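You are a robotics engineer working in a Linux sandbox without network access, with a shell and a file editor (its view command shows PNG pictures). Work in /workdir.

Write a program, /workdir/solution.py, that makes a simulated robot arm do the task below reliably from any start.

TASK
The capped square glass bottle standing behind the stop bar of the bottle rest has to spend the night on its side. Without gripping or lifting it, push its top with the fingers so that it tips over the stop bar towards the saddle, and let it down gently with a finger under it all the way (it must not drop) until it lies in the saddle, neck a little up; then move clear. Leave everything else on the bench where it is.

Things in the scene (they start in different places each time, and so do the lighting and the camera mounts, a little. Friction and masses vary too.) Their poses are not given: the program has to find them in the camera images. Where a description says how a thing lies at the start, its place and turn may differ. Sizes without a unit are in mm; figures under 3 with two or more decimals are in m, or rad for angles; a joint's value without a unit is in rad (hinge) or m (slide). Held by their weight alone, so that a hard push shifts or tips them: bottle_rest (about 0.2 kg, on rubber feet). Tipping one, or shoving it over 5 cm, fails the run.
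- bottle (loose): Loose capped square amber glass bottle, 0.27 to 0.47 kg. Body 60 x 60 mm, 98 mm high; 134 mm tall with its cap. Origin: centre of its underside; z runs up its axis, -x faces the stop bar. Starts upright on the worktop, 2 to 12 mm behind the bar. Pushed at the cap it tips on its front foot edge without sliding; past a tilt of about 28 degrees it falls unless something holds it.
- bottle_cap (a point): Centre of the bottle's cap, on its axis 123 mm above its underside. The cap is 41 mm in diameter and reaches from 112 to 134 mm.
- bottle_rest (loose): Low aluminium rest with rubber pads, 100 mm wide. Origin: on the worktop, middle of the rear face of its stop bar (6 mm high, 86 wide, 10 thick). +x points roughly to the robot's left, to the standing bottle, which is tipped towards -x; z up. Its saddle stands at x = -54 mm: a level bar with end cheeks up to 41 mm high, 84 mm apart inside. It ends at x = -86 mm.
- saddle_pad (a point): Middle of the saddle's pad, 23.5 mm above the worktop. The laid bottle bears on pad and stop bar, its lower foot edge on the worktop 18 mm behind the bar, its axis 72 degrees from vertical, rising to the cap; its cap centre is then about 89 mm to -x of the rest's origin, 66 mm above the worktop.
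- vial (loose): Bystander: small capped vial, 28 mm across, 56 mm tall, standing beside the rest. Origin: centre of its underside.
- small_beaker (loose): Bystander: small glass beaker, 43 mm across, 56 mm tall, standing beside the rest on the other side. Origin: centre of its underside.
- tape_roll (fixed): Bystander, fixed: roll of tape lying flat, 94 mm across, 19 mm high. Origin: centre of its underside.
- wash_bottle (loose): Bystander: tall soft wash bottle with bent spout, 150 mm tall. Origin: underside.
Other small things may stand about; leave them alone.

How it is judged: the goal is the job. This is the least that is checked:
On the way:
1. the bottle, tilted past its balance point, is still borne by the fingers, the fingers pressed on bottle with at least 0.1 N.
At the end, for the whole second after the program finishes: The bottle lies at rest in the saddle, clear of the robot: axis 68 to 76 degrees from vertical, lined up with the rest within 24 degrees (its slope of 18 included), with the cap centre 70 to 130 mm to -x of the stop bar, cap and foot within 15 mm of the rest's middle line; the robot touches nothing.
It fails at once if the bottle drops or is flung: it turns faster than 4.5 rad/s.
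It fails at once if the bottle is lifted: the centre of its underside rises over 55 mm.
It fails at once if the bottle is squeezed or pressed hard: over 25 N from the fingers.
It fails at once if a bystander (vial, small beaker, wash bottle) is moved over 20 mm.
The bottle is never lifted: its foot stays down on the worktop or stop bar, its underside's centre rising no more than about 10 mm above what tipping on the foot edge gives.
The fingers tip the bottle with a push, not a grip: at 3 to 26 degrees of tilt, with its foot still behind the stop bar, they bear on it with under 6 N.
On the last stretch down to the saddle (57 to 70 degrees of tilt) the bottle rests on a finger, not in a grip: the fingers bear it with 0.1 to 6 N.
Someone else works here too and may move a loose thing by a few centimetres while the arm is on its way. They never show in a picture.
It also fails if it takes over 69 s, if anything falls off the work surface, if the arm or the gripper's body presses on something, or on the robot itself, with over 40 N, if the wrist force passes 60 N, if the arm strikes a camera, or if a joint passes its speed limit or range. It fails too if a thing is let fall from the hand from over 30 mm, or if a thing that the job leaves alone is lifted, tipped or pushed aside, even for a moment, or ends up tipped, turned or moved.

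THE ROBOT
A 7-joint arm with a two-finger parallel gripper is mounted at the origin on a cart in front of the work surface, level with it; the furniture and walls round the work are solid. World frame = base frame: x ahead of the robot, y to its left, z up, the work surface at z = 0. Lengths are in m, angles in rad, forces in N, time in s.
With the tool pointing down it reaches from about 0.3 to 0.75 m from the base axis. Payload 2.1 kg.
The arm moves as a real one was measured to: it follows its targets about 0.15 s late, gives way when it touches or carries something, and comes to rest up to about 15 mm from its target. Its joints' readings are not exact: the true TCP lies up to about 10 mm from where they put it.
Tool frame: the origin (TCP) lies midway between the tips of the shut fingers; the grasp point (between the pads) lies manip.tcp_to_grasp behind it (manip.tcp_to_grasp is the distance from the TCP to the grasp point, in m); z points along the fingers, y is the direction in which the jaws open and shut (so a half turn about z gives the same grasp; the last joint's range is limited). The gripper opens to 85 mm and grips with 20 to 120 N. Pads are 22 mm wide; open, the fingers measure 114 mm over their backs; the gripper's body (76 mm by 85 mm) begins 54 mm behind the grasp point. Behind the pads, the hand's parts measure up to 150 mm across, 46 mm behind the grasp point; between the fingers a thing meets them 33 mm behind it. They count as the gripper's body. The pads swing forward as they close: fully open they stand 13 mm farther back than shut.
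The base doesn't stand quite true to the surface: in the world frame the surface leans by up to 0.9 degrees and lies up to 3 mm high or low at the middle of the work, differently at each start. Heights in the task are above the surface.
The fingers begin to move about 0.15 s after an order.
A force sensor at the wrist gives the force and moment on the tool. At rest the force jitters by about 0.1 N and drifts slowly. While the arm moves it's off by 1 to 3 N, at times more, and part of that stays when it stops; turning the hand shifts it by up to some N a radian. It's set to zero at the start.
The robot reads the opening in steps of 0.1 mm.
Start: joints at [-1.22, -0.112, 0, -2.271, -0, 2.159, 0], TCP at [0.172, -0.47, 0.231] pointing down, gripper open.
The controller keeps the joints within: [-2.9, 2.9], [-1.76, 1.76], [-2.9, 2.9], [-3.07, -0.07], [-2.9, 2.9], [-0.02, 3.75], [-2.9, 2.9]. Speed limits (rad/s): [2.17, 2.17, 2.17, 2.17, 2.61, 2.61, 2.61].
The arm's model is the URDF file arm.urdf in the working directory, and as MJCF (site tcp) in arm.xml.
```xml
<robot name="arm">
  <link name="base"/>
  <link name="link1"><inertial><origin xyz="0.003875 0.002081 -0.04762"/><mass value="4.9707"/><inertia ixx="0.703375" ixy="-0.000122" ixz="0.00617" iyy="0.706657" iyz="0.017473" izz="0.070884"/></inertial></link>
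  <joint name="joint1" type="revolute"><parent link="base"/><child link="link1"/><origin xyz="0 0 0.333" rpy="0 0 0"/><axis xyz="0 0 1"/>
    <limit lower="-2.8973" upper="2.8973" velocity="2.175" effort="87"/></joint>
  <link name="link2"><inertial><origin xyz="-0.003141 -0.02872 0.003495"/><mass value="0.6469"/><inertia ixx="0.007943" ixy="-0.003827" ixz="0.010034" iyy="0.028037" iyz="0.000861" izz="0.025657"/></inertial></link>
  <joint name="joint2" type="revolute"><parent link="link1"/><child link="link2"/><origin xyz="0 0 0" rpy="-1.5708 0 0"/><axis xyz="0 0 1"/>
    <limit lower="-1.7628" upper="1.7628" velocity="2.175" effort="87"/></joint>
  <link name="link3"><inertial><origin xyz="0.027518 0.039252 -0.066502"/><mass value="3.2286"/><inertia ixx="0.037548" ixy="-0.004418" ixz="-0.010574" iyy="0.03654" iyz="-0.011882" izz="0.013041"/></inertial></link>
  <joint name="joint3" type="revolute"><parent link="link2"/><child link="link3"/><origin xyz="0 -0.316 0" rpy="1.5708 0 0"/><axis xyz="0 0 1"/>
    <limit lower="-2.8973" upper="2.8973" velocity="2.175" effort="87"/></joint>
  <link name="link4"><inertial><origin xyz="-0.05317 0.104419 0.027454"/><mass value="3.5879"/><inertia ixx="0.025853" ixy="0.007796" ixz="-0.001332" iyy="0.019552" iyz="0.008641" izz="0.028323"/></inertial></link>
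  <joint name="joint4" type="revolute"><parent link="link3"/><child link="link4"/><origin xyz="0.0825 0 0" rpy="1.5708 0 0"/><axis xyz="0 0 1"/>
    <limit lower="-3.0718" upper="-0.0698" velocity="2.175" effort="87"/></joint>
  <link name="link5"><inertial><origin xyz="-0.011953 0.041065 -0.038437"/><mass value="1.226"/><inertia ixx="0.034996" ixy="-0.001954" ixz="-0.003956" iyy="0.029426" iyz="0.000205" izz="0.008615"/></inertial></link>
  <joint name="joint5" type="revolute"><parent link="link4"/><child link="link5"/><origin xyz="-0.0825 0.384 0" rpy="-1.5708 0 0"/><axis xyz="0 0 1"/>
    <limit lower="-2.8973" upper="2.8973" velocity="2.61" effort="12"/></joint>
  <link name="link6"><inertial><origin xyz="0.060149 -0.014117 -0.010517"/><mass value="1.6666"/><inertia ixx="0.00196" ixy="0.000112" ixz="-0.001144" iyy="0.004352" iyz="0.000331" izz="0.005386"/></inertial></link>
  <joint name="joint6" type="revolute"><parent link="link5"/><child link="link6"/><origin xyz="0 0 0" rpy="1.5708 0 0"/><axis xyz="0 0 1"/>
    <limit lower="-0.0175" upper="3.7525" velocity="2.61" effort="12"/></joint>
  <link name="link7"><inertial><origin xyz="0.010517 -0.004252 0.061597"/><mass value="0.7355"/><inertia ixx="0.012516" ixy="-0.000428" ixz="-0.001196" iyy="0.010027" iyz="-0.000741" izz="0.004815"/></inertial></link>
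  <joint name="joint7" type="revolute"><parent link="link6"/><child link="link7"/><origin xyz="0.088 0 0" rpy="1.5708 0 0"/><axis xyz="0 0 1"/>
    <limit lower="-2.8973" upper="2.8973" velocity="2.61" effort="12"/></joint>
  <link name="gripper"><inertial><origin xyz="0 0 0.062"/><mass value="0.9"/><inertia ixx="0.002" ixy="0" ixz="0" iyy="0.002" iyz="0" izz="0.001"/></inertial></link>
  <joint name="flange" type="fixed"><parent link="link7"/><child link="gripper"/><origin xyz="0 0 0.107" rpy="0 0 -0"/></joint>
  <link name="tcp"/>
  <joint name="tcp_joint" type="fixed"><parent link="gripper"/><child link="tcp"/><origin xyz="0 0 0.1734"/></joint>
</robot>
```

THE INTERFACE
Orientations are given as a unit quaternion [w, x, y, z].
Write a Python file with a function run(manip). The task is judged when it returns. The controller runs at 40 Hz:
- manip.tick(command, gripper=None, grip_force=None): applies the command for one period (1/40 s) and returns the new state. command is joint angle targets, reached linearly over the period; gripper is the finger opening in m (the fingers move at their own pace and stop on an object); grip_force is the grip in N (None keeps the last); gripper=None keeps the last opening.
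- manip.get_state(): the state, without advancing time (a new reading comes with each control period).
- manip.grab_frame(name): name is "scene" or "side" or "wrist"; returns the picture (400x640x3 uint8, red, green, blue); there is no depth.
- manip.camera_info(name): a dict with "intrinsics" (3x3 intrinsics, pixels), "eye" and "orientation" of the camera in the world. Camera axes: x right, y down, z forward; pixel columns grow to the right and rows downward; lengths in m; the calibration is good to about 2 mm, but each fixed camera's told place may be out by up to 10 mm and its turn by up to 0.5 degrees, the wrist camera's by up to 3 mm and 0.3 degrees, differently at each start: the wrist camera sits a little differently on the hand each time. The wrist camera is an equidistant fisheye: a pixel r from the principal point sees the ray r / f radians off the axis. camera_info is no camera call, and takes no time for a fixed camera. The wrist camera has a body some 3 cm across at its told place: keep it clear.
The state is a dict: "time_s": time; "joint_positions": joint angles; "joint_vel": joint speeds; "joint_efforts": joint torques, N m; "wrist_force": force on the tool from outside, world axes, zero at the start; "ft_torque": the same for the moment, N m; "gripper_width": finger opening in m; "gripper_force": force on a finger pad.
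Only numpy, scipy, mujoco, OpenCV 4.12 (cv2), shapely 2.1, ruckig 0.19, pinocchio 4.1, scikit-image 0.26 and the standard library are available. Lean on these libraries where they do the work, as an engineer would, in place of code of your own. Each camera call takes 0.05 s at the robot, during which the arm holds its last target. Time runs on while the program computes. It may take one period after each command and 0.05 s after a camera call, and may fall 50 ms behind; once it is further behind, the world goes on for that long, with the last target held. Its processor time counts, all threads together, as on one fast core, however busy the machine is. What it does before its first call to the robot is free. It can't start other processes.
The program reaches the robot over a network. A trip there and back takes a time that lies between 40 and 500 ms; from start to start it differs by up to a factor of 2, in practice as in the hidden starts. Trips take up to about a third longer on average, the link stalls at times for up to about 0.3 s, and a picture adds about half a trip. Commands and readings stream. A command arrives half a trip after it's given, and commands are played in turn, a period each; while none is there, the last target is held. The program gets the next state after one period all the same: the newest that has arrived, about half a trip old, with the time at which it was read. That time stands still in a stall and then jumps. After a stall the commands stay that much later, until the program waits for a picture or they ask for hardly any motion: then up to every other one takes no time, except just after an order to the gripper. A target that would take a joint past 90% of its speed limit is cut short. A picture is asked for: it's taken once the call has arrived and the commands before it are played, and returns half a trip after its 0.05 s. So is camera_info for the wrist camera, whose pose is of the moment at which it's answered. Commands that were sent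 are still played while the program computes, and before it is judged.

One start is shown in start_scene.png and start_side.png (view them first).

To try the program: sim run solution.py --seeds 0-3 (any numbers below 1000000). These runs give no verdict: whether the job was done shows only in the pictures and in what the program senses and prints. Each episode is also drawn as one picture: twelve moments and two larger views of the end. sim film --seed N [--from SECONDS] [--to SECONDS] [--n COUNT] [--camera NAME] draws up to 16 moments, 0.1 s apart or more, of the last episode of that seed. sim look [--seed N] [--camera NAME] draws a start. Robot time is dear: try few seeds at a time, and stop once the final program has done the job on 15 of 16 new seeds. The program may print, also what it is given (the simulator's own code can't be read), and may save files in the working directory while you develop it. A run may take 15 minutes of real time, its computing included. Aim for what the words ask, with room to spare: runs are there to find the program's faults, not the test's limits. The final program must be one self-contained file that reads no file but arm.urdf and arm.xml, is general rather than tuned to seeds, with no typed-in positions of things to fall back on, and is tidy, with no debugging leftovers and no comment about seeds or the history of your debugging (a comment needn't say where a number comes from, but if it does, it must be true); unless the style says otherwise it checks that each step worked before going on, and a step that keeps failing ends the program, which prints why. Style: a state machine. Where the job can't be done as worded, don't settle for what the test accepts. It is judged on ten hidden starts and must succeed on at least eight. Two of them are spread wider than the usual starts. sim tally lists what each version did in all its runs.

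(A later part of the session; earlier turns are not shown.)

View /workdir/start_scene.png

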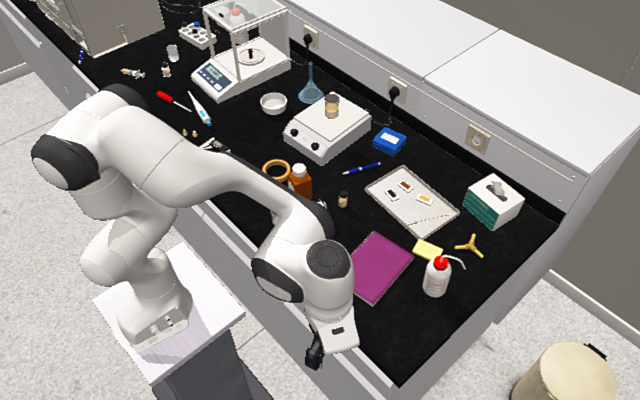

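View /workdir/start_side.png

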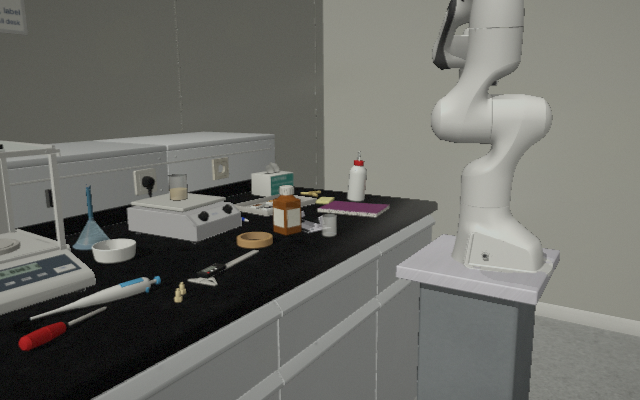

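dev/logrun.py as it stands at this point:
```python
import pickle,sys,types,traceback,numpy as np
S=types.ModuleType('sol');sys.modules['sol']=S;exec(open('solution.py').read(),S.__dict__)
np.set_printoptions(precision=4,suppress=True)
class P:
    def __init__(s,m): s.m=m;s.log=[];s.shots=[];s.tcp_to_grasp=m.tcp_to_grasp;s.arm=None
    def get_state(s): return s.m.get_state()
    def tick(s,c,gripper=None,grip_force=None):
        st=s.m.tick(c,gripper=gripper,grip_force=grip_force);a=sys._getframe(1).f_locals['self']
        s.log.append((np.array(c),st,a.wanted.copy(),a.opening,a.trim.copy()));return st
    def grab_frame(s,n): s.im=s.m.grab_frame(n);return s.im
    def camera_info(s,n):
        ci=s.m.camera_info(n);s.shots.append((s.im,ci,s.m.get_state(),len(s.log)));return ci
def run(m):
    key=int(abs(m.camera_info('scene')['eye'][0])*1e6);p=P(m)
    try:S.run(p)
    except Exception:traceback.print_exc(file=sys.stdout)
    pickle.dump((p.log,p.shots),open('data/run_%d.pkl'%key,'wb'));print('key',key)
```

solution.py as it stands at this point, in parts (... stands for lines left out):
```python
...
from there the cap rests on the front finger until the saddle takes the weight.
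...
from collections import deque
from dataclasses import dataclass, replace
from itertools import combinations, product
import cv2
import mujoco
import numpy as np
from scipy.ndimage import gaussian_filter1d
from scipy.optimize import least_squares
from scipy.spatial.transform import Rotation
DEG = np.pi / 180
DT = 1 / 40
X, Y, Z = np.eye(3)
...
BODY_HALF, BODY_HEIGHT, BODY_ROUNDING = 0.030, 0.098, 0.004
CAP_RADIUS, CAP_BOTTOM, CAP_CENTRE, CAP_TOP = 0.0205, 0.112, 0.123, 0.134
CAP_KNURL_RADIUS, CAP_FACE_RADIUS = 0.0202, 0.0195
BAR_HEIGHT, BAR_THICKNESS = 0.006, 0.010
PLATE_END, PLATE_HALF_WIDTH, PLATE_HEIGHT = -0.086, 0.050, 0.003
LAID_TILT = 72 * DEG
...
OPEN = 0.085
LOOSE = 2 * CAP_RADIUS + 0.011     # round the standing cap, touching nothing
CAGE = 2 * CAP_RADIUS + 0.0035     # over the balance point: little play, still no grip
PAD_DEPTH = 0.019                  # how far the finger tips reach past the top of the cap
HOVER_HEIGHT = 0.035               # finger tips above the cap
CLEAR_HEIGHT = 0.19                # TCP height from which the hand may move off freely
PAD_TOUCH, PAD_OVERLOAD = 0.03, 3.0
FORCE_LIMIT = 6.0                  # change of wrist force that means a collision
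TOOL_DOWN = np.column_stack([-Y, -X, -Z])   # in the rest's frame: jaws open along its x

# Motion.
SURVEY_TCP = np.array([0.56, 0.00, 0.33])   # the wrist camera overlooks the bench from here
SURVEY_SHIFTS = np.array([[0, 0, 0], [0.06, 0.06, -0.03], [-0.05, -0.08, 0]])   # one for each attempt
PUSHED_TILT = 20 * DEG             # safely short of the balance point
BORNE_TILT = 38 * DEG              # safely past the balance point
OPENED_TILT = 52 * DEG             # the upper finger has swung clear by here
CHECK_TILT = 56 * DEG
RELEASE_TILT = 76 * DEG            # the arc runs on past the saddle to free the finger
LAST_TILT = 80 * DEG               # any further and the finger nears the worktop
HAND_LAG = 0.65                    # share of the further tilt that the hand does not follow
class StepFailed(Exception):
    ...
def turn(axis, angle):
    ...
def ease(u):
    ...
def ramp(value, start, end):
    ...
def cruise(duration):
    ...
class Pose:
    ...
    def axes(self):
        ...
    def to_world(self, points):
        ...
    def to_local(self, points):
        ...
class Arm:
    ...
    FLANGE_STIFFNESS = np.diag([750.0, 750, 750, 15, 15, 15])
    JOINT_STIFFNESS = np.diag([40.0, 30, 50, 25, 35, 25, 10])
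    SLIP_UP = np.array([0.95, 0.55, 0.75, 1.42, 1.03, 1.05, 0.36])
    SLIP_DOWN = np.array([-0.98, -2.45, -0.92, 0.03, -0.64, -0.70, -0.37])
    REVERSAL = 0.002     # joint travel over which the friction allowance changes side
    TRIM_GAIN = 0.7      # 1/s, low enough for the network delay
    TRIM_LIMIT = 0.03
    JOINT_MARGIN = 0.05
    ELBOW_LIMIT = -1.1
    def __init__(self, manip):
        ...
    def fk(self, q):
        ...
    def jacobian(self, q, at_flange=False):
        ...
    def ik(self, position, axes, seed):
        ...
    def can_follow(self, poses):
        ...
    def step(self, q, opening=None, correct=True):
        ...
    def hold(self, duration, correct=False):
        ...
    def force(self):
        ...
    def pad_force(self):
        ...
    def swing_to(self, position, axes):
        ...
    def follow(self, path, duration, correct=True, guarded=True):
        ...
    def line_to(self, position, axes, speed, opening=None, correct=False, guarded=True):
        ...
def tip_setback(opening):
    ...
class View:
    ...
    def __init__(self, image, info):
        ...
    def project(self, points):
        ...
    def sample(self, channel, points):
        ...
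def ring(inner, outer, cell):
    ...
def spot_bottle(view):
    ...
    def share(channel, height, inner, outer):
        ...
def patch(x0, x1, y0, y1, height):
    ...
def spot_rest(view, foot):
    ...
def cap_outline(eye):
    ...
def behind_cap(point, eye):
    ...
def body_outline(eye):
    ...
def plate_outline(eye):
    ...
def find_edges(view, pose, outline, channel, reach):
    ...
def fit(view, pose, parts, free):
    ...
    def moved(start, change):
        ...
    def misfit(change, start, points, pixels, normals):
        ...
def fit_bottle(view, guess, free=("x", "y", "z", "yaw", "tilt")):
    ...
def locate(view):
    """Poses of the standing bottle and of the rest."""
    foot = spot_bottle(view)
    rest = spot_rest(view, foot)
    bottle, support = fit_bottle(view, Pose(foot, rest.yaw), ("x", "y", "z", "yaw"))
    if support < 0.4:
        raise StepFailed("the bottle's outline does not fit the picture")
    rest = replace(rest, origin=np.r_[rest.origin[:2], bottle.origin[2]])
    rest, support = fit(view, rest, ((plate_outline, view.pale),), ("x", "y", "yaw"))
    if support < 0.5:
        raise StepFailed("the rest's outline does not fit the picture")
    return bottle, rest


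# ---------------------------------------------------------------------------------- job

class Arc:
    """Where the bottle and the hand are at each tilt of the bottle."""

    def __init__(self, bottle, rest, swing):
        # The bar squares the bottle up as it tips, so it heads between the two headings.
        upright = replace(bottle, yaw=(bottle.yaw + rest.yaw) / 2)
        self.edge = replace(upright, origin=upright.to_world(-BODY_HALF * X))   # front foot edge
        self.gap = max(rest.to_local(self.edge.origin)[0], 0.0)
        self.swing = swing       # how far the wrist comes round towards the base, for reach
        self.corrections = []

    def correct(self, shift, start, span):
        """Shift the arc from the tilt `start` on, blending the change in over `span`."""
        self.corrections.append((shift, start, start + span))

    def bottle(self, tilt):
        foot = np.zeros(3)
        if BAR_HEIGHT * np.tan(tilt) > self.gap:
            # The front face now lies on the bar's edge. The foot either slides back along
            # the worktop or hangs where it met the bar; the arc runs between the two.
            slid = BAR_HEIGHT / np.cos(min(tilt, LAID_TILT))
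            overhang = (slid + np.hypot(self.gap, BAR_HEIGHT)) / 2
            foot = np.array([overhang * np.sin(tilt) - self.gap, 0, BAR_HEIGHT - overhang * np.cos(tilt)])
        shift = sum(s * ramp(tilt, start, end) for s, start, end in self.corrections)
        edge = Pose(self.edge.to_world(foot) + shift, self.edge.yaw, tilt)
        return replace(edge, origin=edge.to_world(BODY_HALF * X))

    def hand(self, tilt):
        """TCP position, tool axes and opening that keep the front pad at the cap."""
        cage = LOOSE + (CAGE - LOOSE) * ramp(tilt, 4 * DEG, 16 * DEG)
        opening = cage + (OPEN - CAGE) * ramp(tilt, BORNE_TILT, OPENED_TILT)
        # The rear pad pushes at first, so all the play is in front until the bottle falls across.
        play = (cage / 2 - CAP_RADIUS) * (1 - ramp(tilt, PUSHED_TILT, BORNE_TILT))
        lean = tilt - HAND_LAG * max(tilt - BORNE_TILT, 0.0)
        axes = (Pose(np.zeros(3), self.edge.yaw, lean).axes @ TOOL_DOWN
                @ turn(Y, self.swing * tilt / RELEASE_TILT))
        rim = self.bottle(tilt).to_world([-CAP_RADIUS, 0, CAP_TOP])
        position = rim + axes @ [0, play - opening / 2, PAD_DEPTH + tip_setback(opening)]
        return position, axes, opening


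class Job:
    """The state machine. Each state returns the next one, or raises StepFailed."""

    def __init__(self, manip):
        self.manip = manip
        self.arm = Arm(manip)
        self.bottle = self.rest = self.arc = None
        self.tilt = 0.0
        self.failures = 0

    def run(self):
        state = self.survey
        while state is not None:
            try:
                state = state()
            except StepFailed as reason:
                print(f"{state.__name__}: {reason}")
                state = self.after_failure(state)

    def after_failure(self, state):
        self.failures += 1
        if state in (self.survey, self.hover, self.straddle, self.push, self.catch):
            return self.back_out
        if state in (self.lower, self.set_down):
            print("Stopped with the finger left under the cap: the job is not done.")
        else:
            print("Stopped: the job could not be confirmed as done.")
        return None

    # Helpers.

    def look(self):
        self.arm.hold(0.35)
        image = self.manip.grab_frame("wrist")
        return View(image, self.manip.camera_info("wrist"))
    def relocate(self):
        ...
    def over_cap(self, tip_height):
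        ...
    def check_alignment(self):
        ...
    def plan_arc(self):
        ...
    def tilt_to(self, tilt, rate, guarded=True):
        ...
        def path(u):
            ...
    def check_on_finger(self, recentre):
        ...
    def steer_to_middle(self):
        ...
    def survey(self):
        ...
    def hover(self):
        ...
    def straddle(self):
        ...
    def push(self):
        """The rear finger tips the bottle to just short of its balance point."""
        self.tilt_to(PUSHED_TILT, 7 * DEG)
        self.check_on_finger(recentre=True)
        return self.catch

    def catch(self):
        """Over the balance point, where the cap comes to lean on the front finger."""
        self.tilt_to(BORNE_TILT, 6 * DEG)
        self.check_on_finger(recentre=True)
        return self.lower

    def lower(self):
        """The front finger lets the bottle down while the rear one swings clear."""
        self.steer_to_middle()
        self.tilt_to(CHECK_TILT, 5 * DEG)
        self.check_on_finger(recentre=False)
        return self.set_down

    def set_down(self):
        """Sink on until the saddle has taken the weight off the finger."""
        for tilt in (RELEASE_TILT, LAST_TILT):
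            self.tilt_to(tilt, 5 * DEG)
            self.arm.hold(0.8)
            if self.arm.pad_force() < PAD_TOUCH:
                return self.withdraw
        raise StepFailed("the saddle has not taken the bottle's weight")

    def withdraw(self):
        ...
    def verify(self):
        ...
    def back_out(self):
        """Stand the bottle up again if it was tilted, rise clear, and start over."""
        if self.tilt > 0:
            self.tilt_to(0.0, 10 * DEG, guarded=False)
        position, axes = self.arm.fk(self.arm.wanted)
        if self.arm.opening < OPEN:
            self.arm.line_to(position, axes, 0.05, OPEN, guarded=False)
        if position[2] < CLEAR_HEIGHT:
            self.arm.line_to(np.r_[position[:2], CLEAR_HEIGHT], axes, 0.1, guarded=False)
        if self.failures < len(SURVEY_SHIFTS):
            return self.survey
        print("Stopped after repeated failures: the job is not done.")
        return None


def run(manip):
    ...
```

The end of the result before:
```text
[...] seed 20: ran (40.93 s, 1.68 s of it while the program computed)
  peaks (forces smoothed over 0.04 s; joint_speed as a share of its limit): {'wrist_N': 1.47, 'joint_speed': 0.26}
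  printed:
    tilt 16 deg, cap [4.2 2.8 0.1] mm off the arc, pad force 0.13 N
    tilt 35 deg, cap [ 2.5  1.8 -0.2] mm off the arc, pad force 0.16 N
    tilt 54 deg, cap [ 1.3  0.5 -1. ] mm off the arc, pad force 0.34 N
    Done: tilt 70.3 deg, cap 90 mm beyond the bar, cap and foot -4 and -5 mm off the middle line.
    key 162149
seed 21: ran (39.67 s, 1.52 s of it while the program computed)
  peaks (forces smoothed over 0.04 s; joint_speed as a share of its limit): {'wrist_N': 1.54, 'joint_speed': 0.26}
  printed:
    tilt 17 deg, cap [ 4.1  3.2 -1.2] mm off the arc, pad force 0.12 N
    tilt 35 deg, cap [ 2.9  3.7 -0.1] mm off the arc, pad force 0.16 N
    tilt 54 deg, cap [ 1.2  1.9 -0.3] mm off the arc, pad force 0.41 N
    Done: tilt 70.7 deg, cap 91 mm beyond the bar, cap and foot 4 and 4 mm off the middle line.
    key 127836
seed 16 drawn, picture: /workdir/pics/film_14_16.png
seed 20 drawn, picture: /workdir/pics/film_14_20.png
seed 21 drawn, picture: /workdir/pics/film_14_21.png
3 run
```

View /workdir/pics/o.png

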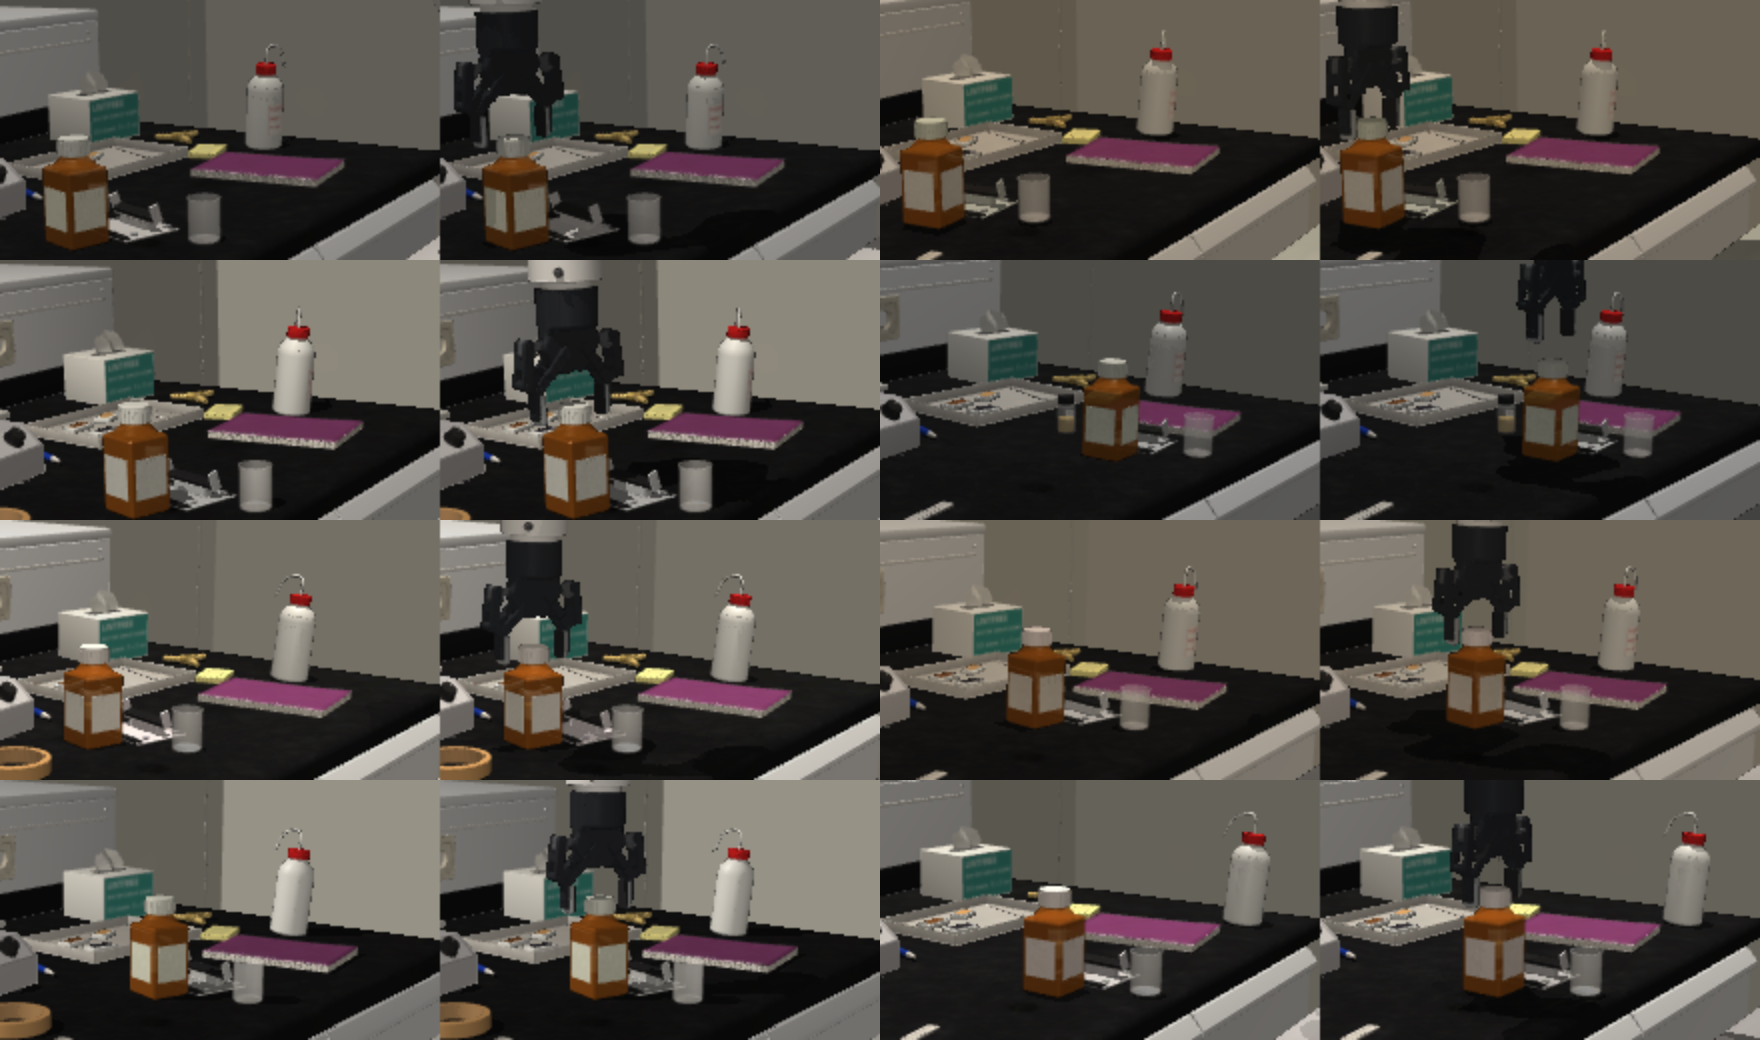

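```bash
cd /workdir; python - <<'E'
s=open('solution.py').read()
def rep(a,b):
    global s
    assert a in s,a
    s=s.replace(a,b)
rep('''        self.steer_to_middle()
        self.tilt_to(CHECK_TILT''','''        self.tilt_to(CHECK_TILT''')
rep('''        self.check_on_finger(recentre=True)
        return self.lower
''','''        self.check_on_finger(recentre=True)
        self.steer_to_middle()
        return self.lower
''')
a=s.index("    def after_failure");b=s.index("    # Helpers.")
s=s[:a]+'''    def after_failure(self, state):
        """Early on, back out and start over; once the bottle is going down, try the step again."""
        self.failures += 1
        if state in (self.survey, self.hover):
            self.bottle = None
        if state in (self.survey, self.hover, self.straddle, self.push, self.catch):
            return self.back_out
        return state if self.failures < ATTEMPTS else self.give_up

'''+s[b:]
rep('''        if self.failures < len(SURVEY_SHIFTS):
            return self.survey
        print("Stopped after repeated failures: the job is not done.")
        return None
''','''        if self.failures >= ATTEMPTS:
            return self.give_up
        return self.survey if self.bottle is None else self.hover

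    def give_up(self):
        print("Stopped after repeated failures, for the reasons above: the job is not confirmed done.")
''')
rep("PUSHED_TILT = 20","ATTEMPTS = len(SURVEY_SHIFTS)\nPUSHED_TILT = 20")
rep('''            self.tilt_to(tilt, 5 * DEG)
            self.arm.hold(0.8)''','''            self.tilt_to(max(tilt, self.tilt), 5 * DEG)
            self.arm.hold(0.8)''')
open('solution.py','w').write(s)
t=open('dev/logrun.py').read().replace("def run(m):","""c0=S.Job.check_on_finger
def c(self,recentre):
    c0(self,recentre)
    if self.failures==0 and self.tilt>.6: raise S.StepFailed('injected')
S.Job.check_on_finger=c
def run(m):""")
open('dev/inject.py','w').write(t)
E
sim run dev/inject.py --seeds 22; cat solution.py
```

```text
seed 22: ran (66.13 s, 2.39 s of it while the program computed)
  peaks (forces smoothed over 0.04 s; joint_speed as a share of its limit): {'wrist_N': 1.56, 'joint_speed': 0.26}
  printed:
    tilt 17 deg, cap [ 4.8  2.  -1.9] mm off the arc, pad force 0.11 N
    tilt 35 deg, cap [ 2.6  2.1 -0.3] mm off the arc, pad force 0.13 N
    catch: injected
    tilt 17 deg, cap [ 4.8  1.7 -2.2] mm off the arc, pad force 0.11 N
    tilt 35 deg, cap [ 2.7  2.2 -0.1] mm off the arc, pad force 0.13 N
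    tilt 54 deg, cap [ 1.7  1.  -0.9] mm off the arc, pad force 0.29 N
    Done: tilt 70.5 deg, cap 90 mm beyond the bar, cap and foot -1 and 2 mm off the middle line.
    key 153986
seed 22 drawn, picture: /workdir/pics/film_15_22.png
1 run
"""Tip a square bottle over the stop bar of its rest and let it down into the saddle.

The jaws straddle the cap with a few millimetres of play and never close on it. The hand
follows the arc of the cap: the rear finger pushes the bottle to its balance point, and
from there the cap rests on the front finger until the saddle takes the weight.

Units are m, rad, N and s. Tilts are measured from the vertical, towards the saddle.
"""
from collections import deque
from dataclasses import dataclass, replace
from itertools import combinations, product

import cv2
import mujoco
import numpy as np
from scipy.ndimage import gaussian_filter1d
from scipy.optimize import least_squares
from scipy.spatial.transform import Rotation

DEG = np.pi / 180
DT = 1 / 40
X, Y, Z = np.eye(3)

# Bottle and rest.
BODY_HALF, BODY_HEIGHT, BODY_ROUNDING = 0.030, 0.098, 0.004
CAP_RADIUS, CAP_BOTTOM, CAP_CENTRE, CAP_TOP = 0.0205, 0.112, 0.123, 0.134
CAP_KNURL_RADIUS, CAP_FACE_RADIUS = 0.0202, 0.0195
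BAR_HEIGHT, BAR_THICKNESS = 0.006, 0.010
PLATE_END, PLATE_HALF_WIDTH, PLATE_HEIGHT = -0.086, 0.050, 0.003
LAID_TILT = 72 * DEG

# Hand.
OPEN = 0.085
LOOSE = 2 * CAP_RADIUS + 0.011     # round the standing cap, touching nothing
CAGE = 2 * CAP_RADIUS + 0.0035     # over the balance point: little play, still no grip
PAD_DEPTH = 0.019                  # how far the finger tips reach past the top of the cap
HOVER_HEIGHT = 0.035               # finger tips above the cap
CLEAR_HEIGHT = 0.19                # TCP height from which the hand may move off freely
PAD_TOUCH, PAD_OVERLOAD = 0.03, 3.0
FORCE_LIMIT = 6.0                  # change of wrist force that means a collision
TOOL_DOWN = np.column_stack([-Y, -X, -Z])   # in the rest's frame: jaws open along its x

# Motion.
SURVEY_TCP = np.array([0.56, 0.00, 0.33])   # the wrist camera overlooks the bench from here
SURVEY_SHIFTS = np.array([[0, 0, 0], [0.06, 0.06, -0.03], [-0.05, -0.08, 0]])   # one for each attempt
ATTEMPTS = len(SURVEY_SHIFTS)
PUSHED_TILT = 20 * DEG             # safely short of the balance point
BORNE_TILT = 38 * DEG              # safely past the balance point
OPENED_TILT = 52 * DEG             # the upper finger has swung clear by here
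CHECK_TILT = 56 * DEG
RELEASE_TILT = 76 * DEG            # the arc runs on past the saddle to free the finger
LAST_TILT = 80 * DEG               # any further and the finger nears the worktop
HAND_LAG = 0.65                    # share of the further tilt that the hand does not follow


class StepFailed(Exception):
    """A step did not have the effect it should have had."""


def turn(axis, angle):
    return Rotation.from_rotvec(axis * angle).as_matrix()


def ease(u):
    """Minimum-jerk progress from 0 to 1."""
    u = np.clip(u, 0.0, 1.0)
    return u ** 3 * (10 - 15 * u + 6 * u * u)


def ramp(value, start, end):
    """Smooth step from 0 at `start` to 1 at `end`."""
    u = np.clip((value - start) / (end - start), 0.0, 1.0)
    return u * u * (3 - 2 * u)


def cruise(duration):
    """Progress at each tick of a move at even speed with a soft start and stop."""
    t = np.arange(0.5 * DT, duration, DT)
    soft = min(0.8, duration / 2)
    progress = np.cumsum(ramp(t, 0, soft) * ramp(t, duration, duration - soft))
    return progress / progress[-1]


@dataclass(frozen=True)
class Pose:
    """Pose of a thing on the bench: its origin, the heading of its x axis and its tilt."""
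    origin: np.ndarray
    yaw: float
    tilt: float = 0.0

    @property
    def axes(self):
        return turn(Z, self.yaw) @ turn(Y, -self.tilt)

    def to_world(self, points):
        return self.origin + np.asarray(points) @ self.axes.T

    def to_local(self, points):
        return (np.asarray(points) - self.origin) @ self.axes


# ---------------------------------------------------------------------------------- arm

class Arm:
    """Streams paths to the arm, making up for the friction of its softly held joints."""

    # Stiffness of the arm's controller (at the flange and in the joints) and the torque
    # at which each joint slips either way, fitted to recorded joint torques.
    FLANGE_STIFFNESS = np.diag([750.0, 750, 750, 15, 15, 15])
    JOINT_STIFFNESS = np.diag([40.0, 30, 50, 25, 35, 25, 10])
    SLIP_UP = np.array([0.95, 0.55, 0.75, 1.42, 1.03, 1.05, 0.36])
    SLIP_DOWN = np.array([-0.98, -2.45, -0.92, 0.03, -0.64, -0.70, -0.37])
    REVERSAL = 0.002     # joint travel over which the friction allowance changes side
    TRIM_GAIN = 0.7      # 1/s, low enough for the network delay
    TRIM_LIMIT = 0.03
    JOINT_MARGIN = 0.05
    ELBOW_LIMIT = -1.1

    def __init__(self, manip):
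        self.model = mujoco.MjModel.from_xml_path("arm.xml")
        self.data = mujoco.MjData(self.model)
        self.manip = manip
        self.state = manip.get_state()
        self.wanted = np.array(self.state["joint_positions"])
        self.goal = self.wanted.copy()
        self.trim = np.zeros(7)
        self.slip = np.clip(self.SLIP_DOWN / (self.SLIP_DOWN - self.SLIP_UP), 0, 1)
        self.opening = OPEN
        self.recent = deque(maxlen=int(1.2 / DT))
        self.forces = deque([self.state["wrist_force"]], maxlen=5)

    def fk(self, q):
        self.data.qpos[:] = q
        mujoco.mj_kinematics(self.model, self.data)
        site = self.data.site("tcp")
        return site.xpos.copy(), site.xmat.reshape(3, 3).copy()

    def jacobian(self, q, at_flange=False):
        tcp, _ = self.fk(q)
        mujoco.mj_comPos(self.model, self.data)
        hand = self.data.body("gripper")
        jac = np.zeros((6, 7))
        mujoco.mj_jac(self.model, self.data, jac[:3], jac[3:],
                      hand.xpos if at_flange else tcp, hand.id)
        return jac

    def ik(self, position, axes, seed):
        q = np.array(seed, float)
        low, high = self.model.jnt_range.T
        for _ in range(100):
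            p, r = self.fk(q)
            error = np.r_[position - p, Rotation.from_matrix(axes @ r.T).as_rotvec()]
            if np.abs(error).max() < 2e-5:
                return q
            jac = self.jacobian(q)
            step = jac.T @ np.linalg.solve(jac @ jac.T + 1e-5 * np.eye(6), error)
            q += step * min(1.0, 0.2 / np.abs(step).max())
            q = np.clip(q, low + self.JOINT_MARGIN, high - self.JOINT_MARGIN)
        raise StepFailed(f"the arm cannot reach {np.round(position, 3)}")

    def can_follow(self, poses):
        """Whether a row of poses can be reached without nearly straightening the elbow."""
        q = self.wanted
        try:
            for position, axes in poses:
                q = self.ik(position, axes, q)
                if q[3] > self.ELBOW_LIMIT:
                    return False
        except StepFailed:
            return False
        return True

    def step(self, q, opening=None, correct=True):
        """One control period towards the joint angles `q`."""
        self.wanted = q
        self.recent.append(q)
        if correct:
            # Readings are late by an unknown time, so only the error across the path counts.
            errors = np.array(self.recent) - self.state["joint_positions"]
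            error = errors[np.argmin(np.linalg.norm(errors, axis=1))]
            self.trim = np.clip(self.trim + self.TRIM_GAIN * DT * error,
                                -self.TRIM_LIMIT, self.TRIM_LIMIT)
        goal = q + self.trim
        self.slip = np.clip(self.slip + (goal - self.goal) / self.REVERSAL, 0, 1)
        self.goal = goal
        jac = self.jacobian(q, at_flange=True)
        stiffness = jac.T @ self.FLANGE_STIFFNESS @ jac + self.JOINT_STIFFNESS
        friction = self.SLIP_DOWN + self.slip * (self.SLIP_UP - self.SLIP_DOWN)
        if opening is not None and abs(opening - self.opening) > 1e-6:
            self.opening = float(opening)
        else:
            opening = None
        self.state = self.manip.tick(goal + np.linalg.solve(stiffness, friction), gripper=opening)
        self.forces.append(self.state["wrist_force"])

    def hold(self, duration, correct=False):
        for _ in range(round(duration / DT)):
            self.step(self.wanted, correct=correct)

    def force(self):
        """Wrist force without the brief jolts that a stalled link gives."""
        return np.median(self.forces, axis=0)

    def pad_force(self):
        return float(self.state["gripper_force"])

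    def swing_to(self, position, axes):
        """Free move in joint space."""
        start = self.wanted
        end = self.ik(position, axes, start)
        ticks = round((1.2 + 1.5 * np.abs(end - start).max()) / DT)
        for u in ease(np.arange(1, ticks + 1) / ticks):
            self.step(start + u * (end - start), correct=False)

    def follow(self, path, duration, correct=True, guarded=True):
        """Follow `path`, which maps progress from 0 to 1 to position, axes and opening."""
        start_force = self.force()
        for u in cruise(duration):
            position, axes, opening = path(u)
            self.step(self.ik(position, axes, self.wanted), opening, correct)
            if guarded and np.linalg.norm(self.force() - start_force) > FORCE_LIMIT:
                raise StepFailed("the hand met an unexpected force")

    def line_to(self, position, axes, speed, opening=None, correct=False, guarded=True):
        p0, r0 = self.fk(self.wanted)
        w0 = self.opening
        w1 = w0 if opening is None else opening
        twist = Rotation.from_matrix(axes @ r0.T).as_rotvec()
        duration = 0.8 + max(np.linalg.norm(position - p0) / speed,
                             np.linalg.norm(twist) / 0.6, abs(w1 - w0) / 0.06)
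        self.follow(lambda u: (p0 + u * (position - p0), turn(twist, u) @ r0, w0 + u * (w1 - w0)),
                    duration, correct, guarded)


def tip_setback(opening):
    """How far the finger tips stand behind the TCP: the pads swing on a parallel linkage."""
    link, shut = 0.057, -0.104
    return link * (np.sqrt(1 - shut ** 2) - np.sqrt(1 - (shut + opening / 2 / link) ** 2))


# ------------------------------------------------------------------------------- vision

class View:
    """A picture from the wrist fisheye, with the pose from which it was taken."""

    def __init__(self, image, info):
        self.eye = np.array(info["eye"])
        self.axes = Rotation.from_quat(info["orientation"], scalar_first=True).as_matrix()
        self.intrinsics = np.array(info["intrinsics"])
        red, green, blue = np.moveaxis(image.astype(np.float32), 2, 0)
        self.grey = np.minimum(np.minimum(red, green), blue) / 255
        worktop = np.percentile(self.grey, 40)
        self.pale = np.clip((self.grey - worktop - 0.07) / 0.2, 0, 1)    # lit or in shadow alike
        saturation = (red - blue) / (red + 15)
        hue = (green - blue) / np.maximum(red - blue, 1)
        self.amber = (np.clip((saturation - 0.25) / 0.3, 0, 1)
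                      * np.clip((0.75 - hue) / 0.12, 0, 1) * np.clip((hue - 0.1) / 0.1, 0, 1))

    def project(self, points):
        local = (points - self.eye) @ self.axes
        radius = np.maximum(np.hypot(local[..., 0], local[..., 1]), 1e-9)
        scale = self.intrinsics[0, 0] * np.arctan2(radius, local[..., 2]) / radius
        return self.intrinsics[:2, 2] + scale[..., None] * local[..., :2]

    def sample(self, channel, points):
        """Values of a channel at a 2-D array of world points."""
        return cv2.remap(channel, self.project(points).astype(np.float32), None, cv2.INTER_LINEAR)


def ring(inner, outer, cell):
    """Averaging kernel in the shape of a ring."""
    n = int(outer / cell) + 1
    radius = np.hypot(*np.mgrid[-n:n + 1, -n:n + 1]) * cell
    kernel = ((radius >= inner) & (radius <= outer)).astype(np.float32)
    return kernel / kernel.sum()


def spot_bottle(view):
    """Rough place of the standing bottle: a pale disc on top of an amber column."""
    cell = 0.002
    x, y = np.meshgrid(np.arange(0.28, 0.78, cell), np.arange(-0.35, 0.45, cell), indexing="ij")

    def share(channel, height, inner, outer):
        plane = view.sample(channel, np.dstack([x, y, np.full_like(x, height)]))
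        return cv2.filter2D(plane, -1, ring(inner, outer, cell))

    bottle_like = np.maximum(view.amber, view.pale)
    score = (share(view.grey, CAP_TOP, 0, CAP_FACE_RADIUS)
             * share(view.pale, CAP_TOP, 0, CAP_FACE_RADIUS) ** 2
             * share(view.amber, BODY_HEIGHT, 0.024, BODY_HALF)
             * share(bottle_like, BODY_HEIGHT, 0.024, BODY_HALF) ** 2
             * share(bottle_like, 0.005, 0, BODY_HALF) ** 2)
    best = np.unravel_index(np.argmax(score), score.shape)
    if score[best] < 0.05:
        raise StepFailed("no standing amber bottle is in sight")
    return np.array([x[best], y[best], 0.0])


def patch(x0, x1, y0, y1, height):
    x, y = np.meshgrid(np.linspace(x0, x1, 5), np.linspace(y0, y1, 9))
    return np.column_stack([x.ravel(), y.ravel(), np.full(x.size, height)])


def spot_rest(view, foot):
    """Likeliest pose of the rest near the bottle's foot: a bright plate with two dark bars."""
    bright = np.vstack([patch(-0.083, -0.072, -0.036, 0.036, PLATE_HEIGHT),
                        patch(-0.040, -0.015, -0.047, 0.047, PLATE_HEIGHT)])
    dark = np.vstack([patch(-0.008, -0.002, -0.038, 0.038, BAR_HEIGHT),
                      patch(-0.058, -0.050, -0.034, 0.034, 0.0235),
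                      patch(-0.098, -0.090, -0.050, 0.050, PLATE_HEIGHT),
                      patch(-0.040, -0.005, 0.054, 0.060, PLATE_HEIGHT)[::2],
                      patch(-0.040, -0.005, -0.060, -0.054, PLATE_HEIGHT)[::2]])
    shifts = np.array(list(product(np.arange(-0.080, -0.019, 0.003),
                                   np.arange(-0.045, 0.046, 0.003), [0.0])))
    best_score, best = -1.0, None
    for yaw in np.arange(30, 151, 3) * DEG:
        frame = Pose(foot, yaw)
        lit, unlit = (view.sample(view.pale, frame.to_world(shifts[:, None] + points)).mean(1)
                      for points in (bright, dark))
        i = np.argmax(lit - unlit)
        if lit[i] - unlit[i] > best_score:
            best_score, best = lit[i] - unlit[i], Pose(frame.to_world(shifts[i]), yaw)
    return best


# An outline is given in its thing's own frame, as seen from `eye`: rows of point, outward
# direction and tangent.

< truncated lines 342-368 >
...ward *= np.sign(outward @ (sign_a * a)) / np.linalg.norm(outward)
        if outward @ (sign_b * b) > 0:
            points = middle + BODY_ROUNDING * outward + np.linspace(-0.9, 0.9, 16)[:, None] * half * along
            rows += [(point, outward, along) for point in points if not behind_cap(point, eye)]
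    return np.array(rows)


def plate_outline(eye):
    """Edges of the rest's bright plate, leaving out what its pads and cheeks may hide."""
    across = np.linspace(-0.036, 0.036, 18)
    along = np.r_[np.linspace(-0.083, -0.068, 6), np.linspace(-0.038, -0.014, 10)]
    return np.array([((PLATE_END, y, PLATE_HEIGHT), -X, Y) for y in across]
                    + [((-BAR_THICKNESS, y, BAR_HEIGHT), X, Y) for y in across]
                    + [((x, side * PLATE_HALF_WIDTH, PLATE_HEIGHT), side * Y, X)
                       for x in along for side in (-1, 1)])


def find_edges(view, pose, outline, channel, reach):
    """Search across an outline for where `channel` falls off.

    Returns the model points that found an edge, the pixels found, the outline's normals
    in the picture, and the number of points tried.
    """
    points, outward, tangents = outline(pose.to_local(view.eye)).transpose(1, 0, 2)
    offsets = np.linspace(-reach, reach, 61)
    probes = pose.to_world(points[:, None] + offsets[:, None] * outward[:, None])
    blur = 0.0006 / (offsets[1] - offsets[0])
    fall = -blur * np.sqrt(2 * np.pi) * gaussian_filter1d(
        view.sample(channel, probes), blur, axis=1, order=1, mode="nearest")
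    peak = np.argmax(fall, axis=1)
    rows = np.arange(len(points))
    seen = (fall[rows, peak] > 0.15) & (peak > 0) & (peak < len(offsets) - 1)
    along = view.project(pose.to_world(points + 1e-4 * tangents)) - view.project(pose.to_world(points))
    normals = along[:, ::-1] * [1, -1] / np.linalg.norm(along, axis=1, keepdims=True)
    return points[seen], view.project(probes[rows, peak])[seen], normals[seen], len(points)


def fit(view, pose, parts, free):
    """Fit (outline, channel) parts to the picture, varying those of x, y, z, yaw and tilt in `free`.

    Returns the pose and the share of the outlines that the picture confirms.
    """
    def moved(start, change):
        step = dict.fromkeys(("x", "y", "z", "yaw", "tilt"), 0.0) | dict(zip(free, change))
        return Pose(start.origin + [step["x"], step["y"], step["z"]],
                    start.yaw + step["yaw"], start.tilt + step["tilt"])

    def misfit(change, start, points, pixels, normals):
        return np.sum((view.project(moved(start, change).to_world(points)) - pixels) * normals, axis=1)

    for reach in (0.009, 0.006, 0.004, 0.003):
        *edges, tried = zip(*(find_edges(view, pose, *part, reach) for part in parts))
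        if min(len(points) for points in edges[0]) < 8:
            return pose, 0.0
        result = least_squares(misfit, np.zeros(len(free)), loss="cauchy", f_scale=300 * reach,
                               x_scale="jac", max_nfev=20, args=(pose, *map(np.vstack, edges)))
        pose = moved(pose, result.x)
    return pose, np.sum(np.abs(result.fun) < 2.0) / sum(tried)


def fit_bottle(view, guess, free=("x", "y", "z", "yaw", "tilt")):
    return fit(view, guess, ((cap_outline, view.pale), (body_outline, view.amber)), free)


def locate(view):
    """Poses of the standing bottle and of the rest."""
    foot = spot_bottle(view)
    rest = spot_rest(view, foot)
    bottle, support = fit_bottle(view, Pose(foot, rest.yaw), ("x", "y", "z", "yaw"))
    if support < 0.4:
        raise StepFailed("the bottle's outline does not fit the picture")
    rest = replace(rest, origin=np.r_[rest.origin[:2], bottle.origin[2]])
    rest, support = fit(view, rest, ((plate_outline, view.pale),), ("x", "y", "yaw"))
    if support < 0.5:
        raise StepFailed("the rest's outline does not fit the picture")
    return bottle, rest


# ---------------------------------------------------------------------------------- job

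class Arc:
    """Where the bottle and the hand are at each tilt of the bottle."""

    def __init__(self, bottle, rest, swing):
        # The bar squares the bottle up as it tips, so it heads between the two headings.
        upright = replace(bottle, yaw=(bottle.yaw + rest.yaw) / 2)
        self.edge = replace(upright, origin=upright.to_world(-BODY_HALF * X))   # front foot edge
        self.gap = max(rest.to_local(self.edge.origin)[0], 0.0)
        self.swing = swing       # how far the wrist comes round towards the base, for reach
        self.corrections = []

    def correct(self, shift, start, span):
        """Shift the arc from the tilt `start` on, blending the change in over `span`."""
        self.corrections.append((shift, start, start + span))

    def bottle(self, tilt):
        foot = np.zeros(3)
        if BAR_HEIGHT * np.tan(tilt) > self.gap:
            # The front face now lies on the bar's edge. The foot either slides back along
            # the worktop or hangs where it met the bar; the arc runs between the two.
            slid = BAR_HEIGHT / np.cos(min(tilt, LAID_TILT))
            overhang = (slid + np.hypot(self.gap, BAR_HEIGHT)) / 2
            foot = np.array([overhang * np.sin(tilt) - self.gap, 0, BAR_HEIGHT - overhang * np.cos(tilt)])
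        shift = sum(s * ramp(tilt, start, end) for s, start, end in self.corrections)
        edge = Pose(self.edge.to_world(foot) + shift, self.edge.yaw, tilt)
        return replace(edge, origin=edge.to_world(BODY_HALF * X))

    def hand(self, tilt):
        """TCP position, tool axes and opening that keep the front pad at the cap."""
        cage = LOOSE + (CAGE - LOOSE) * ramp(tilt, 4 * DEG, 16 * DEG)
        opening = cage + (OPEN - CAGE) * ramp(tilt, BORNE_TILT, OPENED_TILT)
        # The rear pad pushes at first, so all the play is in front until the bottle falls across.
        play = (cage / 2 - CAP_RADIUS) * (1 - ramp(tilt, PUSHED_TILT, BORNE_TILT))
        lean = tilt - HAND_LAG * max(tilt - BORNE_TILT, 0.0)
        axes = (Pose(np.zeros(3), self.edge.yaw, lean).axes @ TOOL_DOWN
                @ turn(Y, self.swing * tilt / RELEASE_TILT))
        rim = self.bottle(tilt).to_world([-CAP_RADIUS, 0, CAP_TOP])
        position = rim + axes @ [0, play - opening / 2, PAD_DEPTH + tip_setback(opening)]
        return position, axes, opening


class Job:
    """The state machine. Each state returns the next one, or raises StepFailed."""

    def __init__(self, manip):
        self.manip = manip
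        self.arm = Arm(manip)
        self.bottle = self.rest = self.arc = None
        self.tilt = 0.0
        self.failures = 0

    def run(self):
        state = self.survey
        while state is not None:
            try:
                state = state()
            except StepFailed as reason:
                print(f"{state.__name__}: {reason}")
                state = self.after_failure(state)

    def after_failure(self, state):
        """Early on, back out and start over; once the bottle is going down, try the step again."""
        self.failures += 1
        if state in (self.survey, self.hover):
            self.bottle = None
        if state in (self.survey, self.hover, self.straddle, self.push, self.catch):
            return self.back_out
        return state if self.failures < ATTEMPTS else self.give_up

    # Helpers.

    def look(self):
        self.arm.hold(0.35)
        image = self.manip.grab_frame("wrist")
        return View(image, self.manip.camera_info("wrist"))

    def relocate(self):
        """Look afresh for the bottle and the rest; returns how far off the bottle was thought to be."""
        before = self.bottle
        self.bottle, self.rest = locate(self.look())
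        return np.linalg.norm((self.bottle.origin - before.origin)[:2])

    def over_cap(self, tip_height):
        position = self.bottle.to_world(Z * (CAP_TOP + tip_height - tip_setback(OPEN)))
        return position, self.bottle.axes @ TOOL_DOWN

    def check_alignment(self):
        foot = self.rest.to_local(self.bottle.origin)
        at_saddle = self.rest.to_local(self.bottle.to_world(-0.09 * X))
        if not (-0.004 < foot[0] - BODY_HALF < 0.025 and max(abs(foot[1]), abs(at_saddle[1])) < 0.015):
            raise StepFailed(f"the bottle stands at {np.round(foot[:2] * 1000)} mm from the stop bar's "
                             "middle, from where it would not tip into the saddle")

    def plan_arc(self):
        """The arc with the least swing of the wrist that stays within comfortable reach."""
        for swing in np.array([0, 10, 20, 30]) * DEG:
            arc = Arc(self.bottle, self.rest, swing)
            if self.arm.can_follow(arc.hand(tilt)[:2] for tilt in np.linspace(0, LAST_TILT, 20)):
                return arc
        raise StepFailed("the bottle's arc is out of the arm's reach")

    def tilt_to(self, tilt, rate, guarded=True):
        start = self.tilt

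        def path(u):
            self.tilt = start + u * (tilt - start)
            return self.arc.hand(self.tilt)

        self.arm.follow(path, 0.8 + abs(tilt - start) / rate, guarded=guarded)

    def check_on_finger(self, recentre):
        """Confirm by touch or by sight that the bottle came along, and keep the cap mid-pad."""
        expected = self.arc.bottle(self.tilt)
        seen, support = fit_bottle(self.look(), expected)
        off = expected.to_local(seen.to_world(CAP_TOP * Z)) - CAP_TOP * Z
        in_sight = support > 0.35 and np.abs(off).max() < 0.016
        load = self.arm.pad_force()
        print(f"tilt {seen.tilt / DEG:.0f} deg, cap {np.round(off * 1000, 1)} mm off the arc, "
              f"pad force {load:.2f} N")
        if load > PAD_OVERLOAD:
            raise StepFailed("the fingers press too hard on the bottle")
        if not in_sight and load < PAD_TOUCH:
            raise StepFailed("the cap is neither felt nor seen at the finger")
        if in_sight:
            # Sideways only while the lightly loaded pad slips on the cap.
            shift = np.clip(off * [0, recentre, 1], -0.008, 0.008)
            self.arc.correct(expected.axes @ shift, self.tilt, 8 * DEG)

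    def steer_to_middle(self):
        """If the bottle stood askew, let the loaded pad draw its cap towards the middle line."""
        aside = self.rest.to_local(self.bottle.to_world(-0.125 * X))[1]
        shift = -np.sign(aside) * np.clip(abs(aside) - 0.003, 0.0, 0.005)
        self.arc.correct(self.rest.axes @ (shift * Y), 46 * DEG, 20 * DEG)

    # States.

    def survey(self):
        place = SURVEY_TCP + SURVEY_SHIFTS[self.failures]
        self.arm.swing_to(place, turn(Z, 90 * DEG) @ TOOL_DOWN)
        view = self.look()
        foot = spot_bottle(view)
        self.bottle = Pose(foot, spot_rest(view, foot).yaw)
        return self.hover

    def hover(self):
        """Stand over the cap until a fresh look finds the bottle where it was."""
        for _ in range(4):
            self.arm.line_to(*self.over_cap(HOVER_HEIGHT), speed=0.12)
            self.arm.hold(0.4, correct=True)
            if self.relocate() < 0.014:
                self.check_alignment()
                return self.straddle
        raise StepFailed("the bottle does not stay in one place")

    def straddle(self):
        """Bring the open jaws down either side of the cap, look again, and narrow them."""
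        self.arm.line_to(*self.over_cap(-PAD_DEPTH), speed=0.02, correct=True)
        if self.relocate() > 0.012:
            raise StepFailed("the bottle has been moved")
        self.check_alignment()
        self.arc = self.plan_arc()
        position, axes, opening = self.arc.hand(0.0)
        self.arm.line_to(position, axes, 0.02, opening, correct=True)
        return self.push

    def push(self):
        """The rear finger tips the bottle to just short of its balance point."""
        self.tilt_to(PUSHED_TILT, 7 * DEG)
        self.check_on_finger(recentre=True)
        return self.catch

    def catch(self):
        """Over the balance point, where the cap comes to lean on the front finger."""
        self.tilt_to(BORNE_TILT, 6 * DEG)
        self.check_on_finger(recentre=True)
        self.steer_to_middle()
        return self.lower

    def lower(self):
        """The front finger lets the bottle down while the rear one swings clear."""
        self.tilt_to(CHECK_TILT, 5 * DEG)
        self.check_on_finger(recentre=False)
        return self.set_down

    def set_down(self):
        """Sink on until the saddle has taken the weight off the finger."""
        for tilt in (RELEASE_TILT, LAST_TILT):
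            self.tilt_to(max(tilt, self.tilt), 5 * DEG)
            self.arm.hold(0.8)
            if self.arm.pad_force() < PAD_TOUCH:
                return self.withdraw
        raise StepFailed("the saddle has not taken the bottle's weight")

    def withdraw(self):
        """Draw the finger out along its own length, then rise."""
        position, axes = self.arm.fk(self.arm.wanted)
        self.arm.line_to(position - 0.04 * axes[:, 2], axes, 0.03, correct=True)
        self.arm.line_to(position - 0.04 * axes[:, 2] + 0.07 * Z, axes, 0.08)
        return self.verify

    def verify(self):
        view = self.look()
        bottle, support = fit_bottle(view, self.arc.bottle(LAID_TILT))
        if support < 0.25:
            raise StepFailed("the bottle is not seen lying in the saddle")
        # The rest is found again in the same picture, so that the arm's own error drops out.
        moved = bottle.origin - Arc(self.bottle, self.rest, 0.0).bottle(LAID_TILT).origin
        guess = replace(self.rest, origin=self.rest.origin + moved)
        rest, _ = fit(view, guess, ((plate_outline, view.pale),), ("x", "y", "yaw"))
        cap, foot = rest.to_local(bottle.to_world([CAP_CENTRE * Z, np.zeros(3)]))
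        found = (f"tilt {bottle.tilt / DEG:.1f} deg, cap {-cap[0] * 1000:.0f} mm beyond the bar, cap "
                 f"and foot {cap[1] * 1000:.0f} and {foot[1] * 1000:.0f} mm off the middle line")
        if not (abs(bottle.tilt - LAID_TILT) < 4 * DEG and -0.130 < cap[0] < -0.070
                and max(abs(cap[1]), abs(foot[1])) < 0.015):
            raise StepFailed(f"the bottle does not lie as it should: {found}")
        print(f"Done: {found}.")

    def back_out(self):
        """Stand the bottle up again if it was tilted, rise clear, and start over."""
        if self.tilt > 0:
            self.tilt_to(0.0, 10 * DEG, guarded=False)
        position, axes = self.arm.fk(self.arm.wanted)
        if self.arm.opening < OPEN:
            self.arm.line_to(position, axes, 0.05, OPEN, guarded=False)
        if position[2] < CLEAR_HEIGHT:
            self.arm.line_to(np.r_[position[:2], CLEAR_HEIGHT], axes, 0.1, guarded=False)
        if self.failures >= ATTEMPTS:
            return self.give_up
        return self.survey if self.bottle is None else self.hover

    def give_up(self):
        print("Stopped after repeated failures, for the reasons above: the job is not confirmed done.")


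def run(manip):
    Job(manip).run()
```

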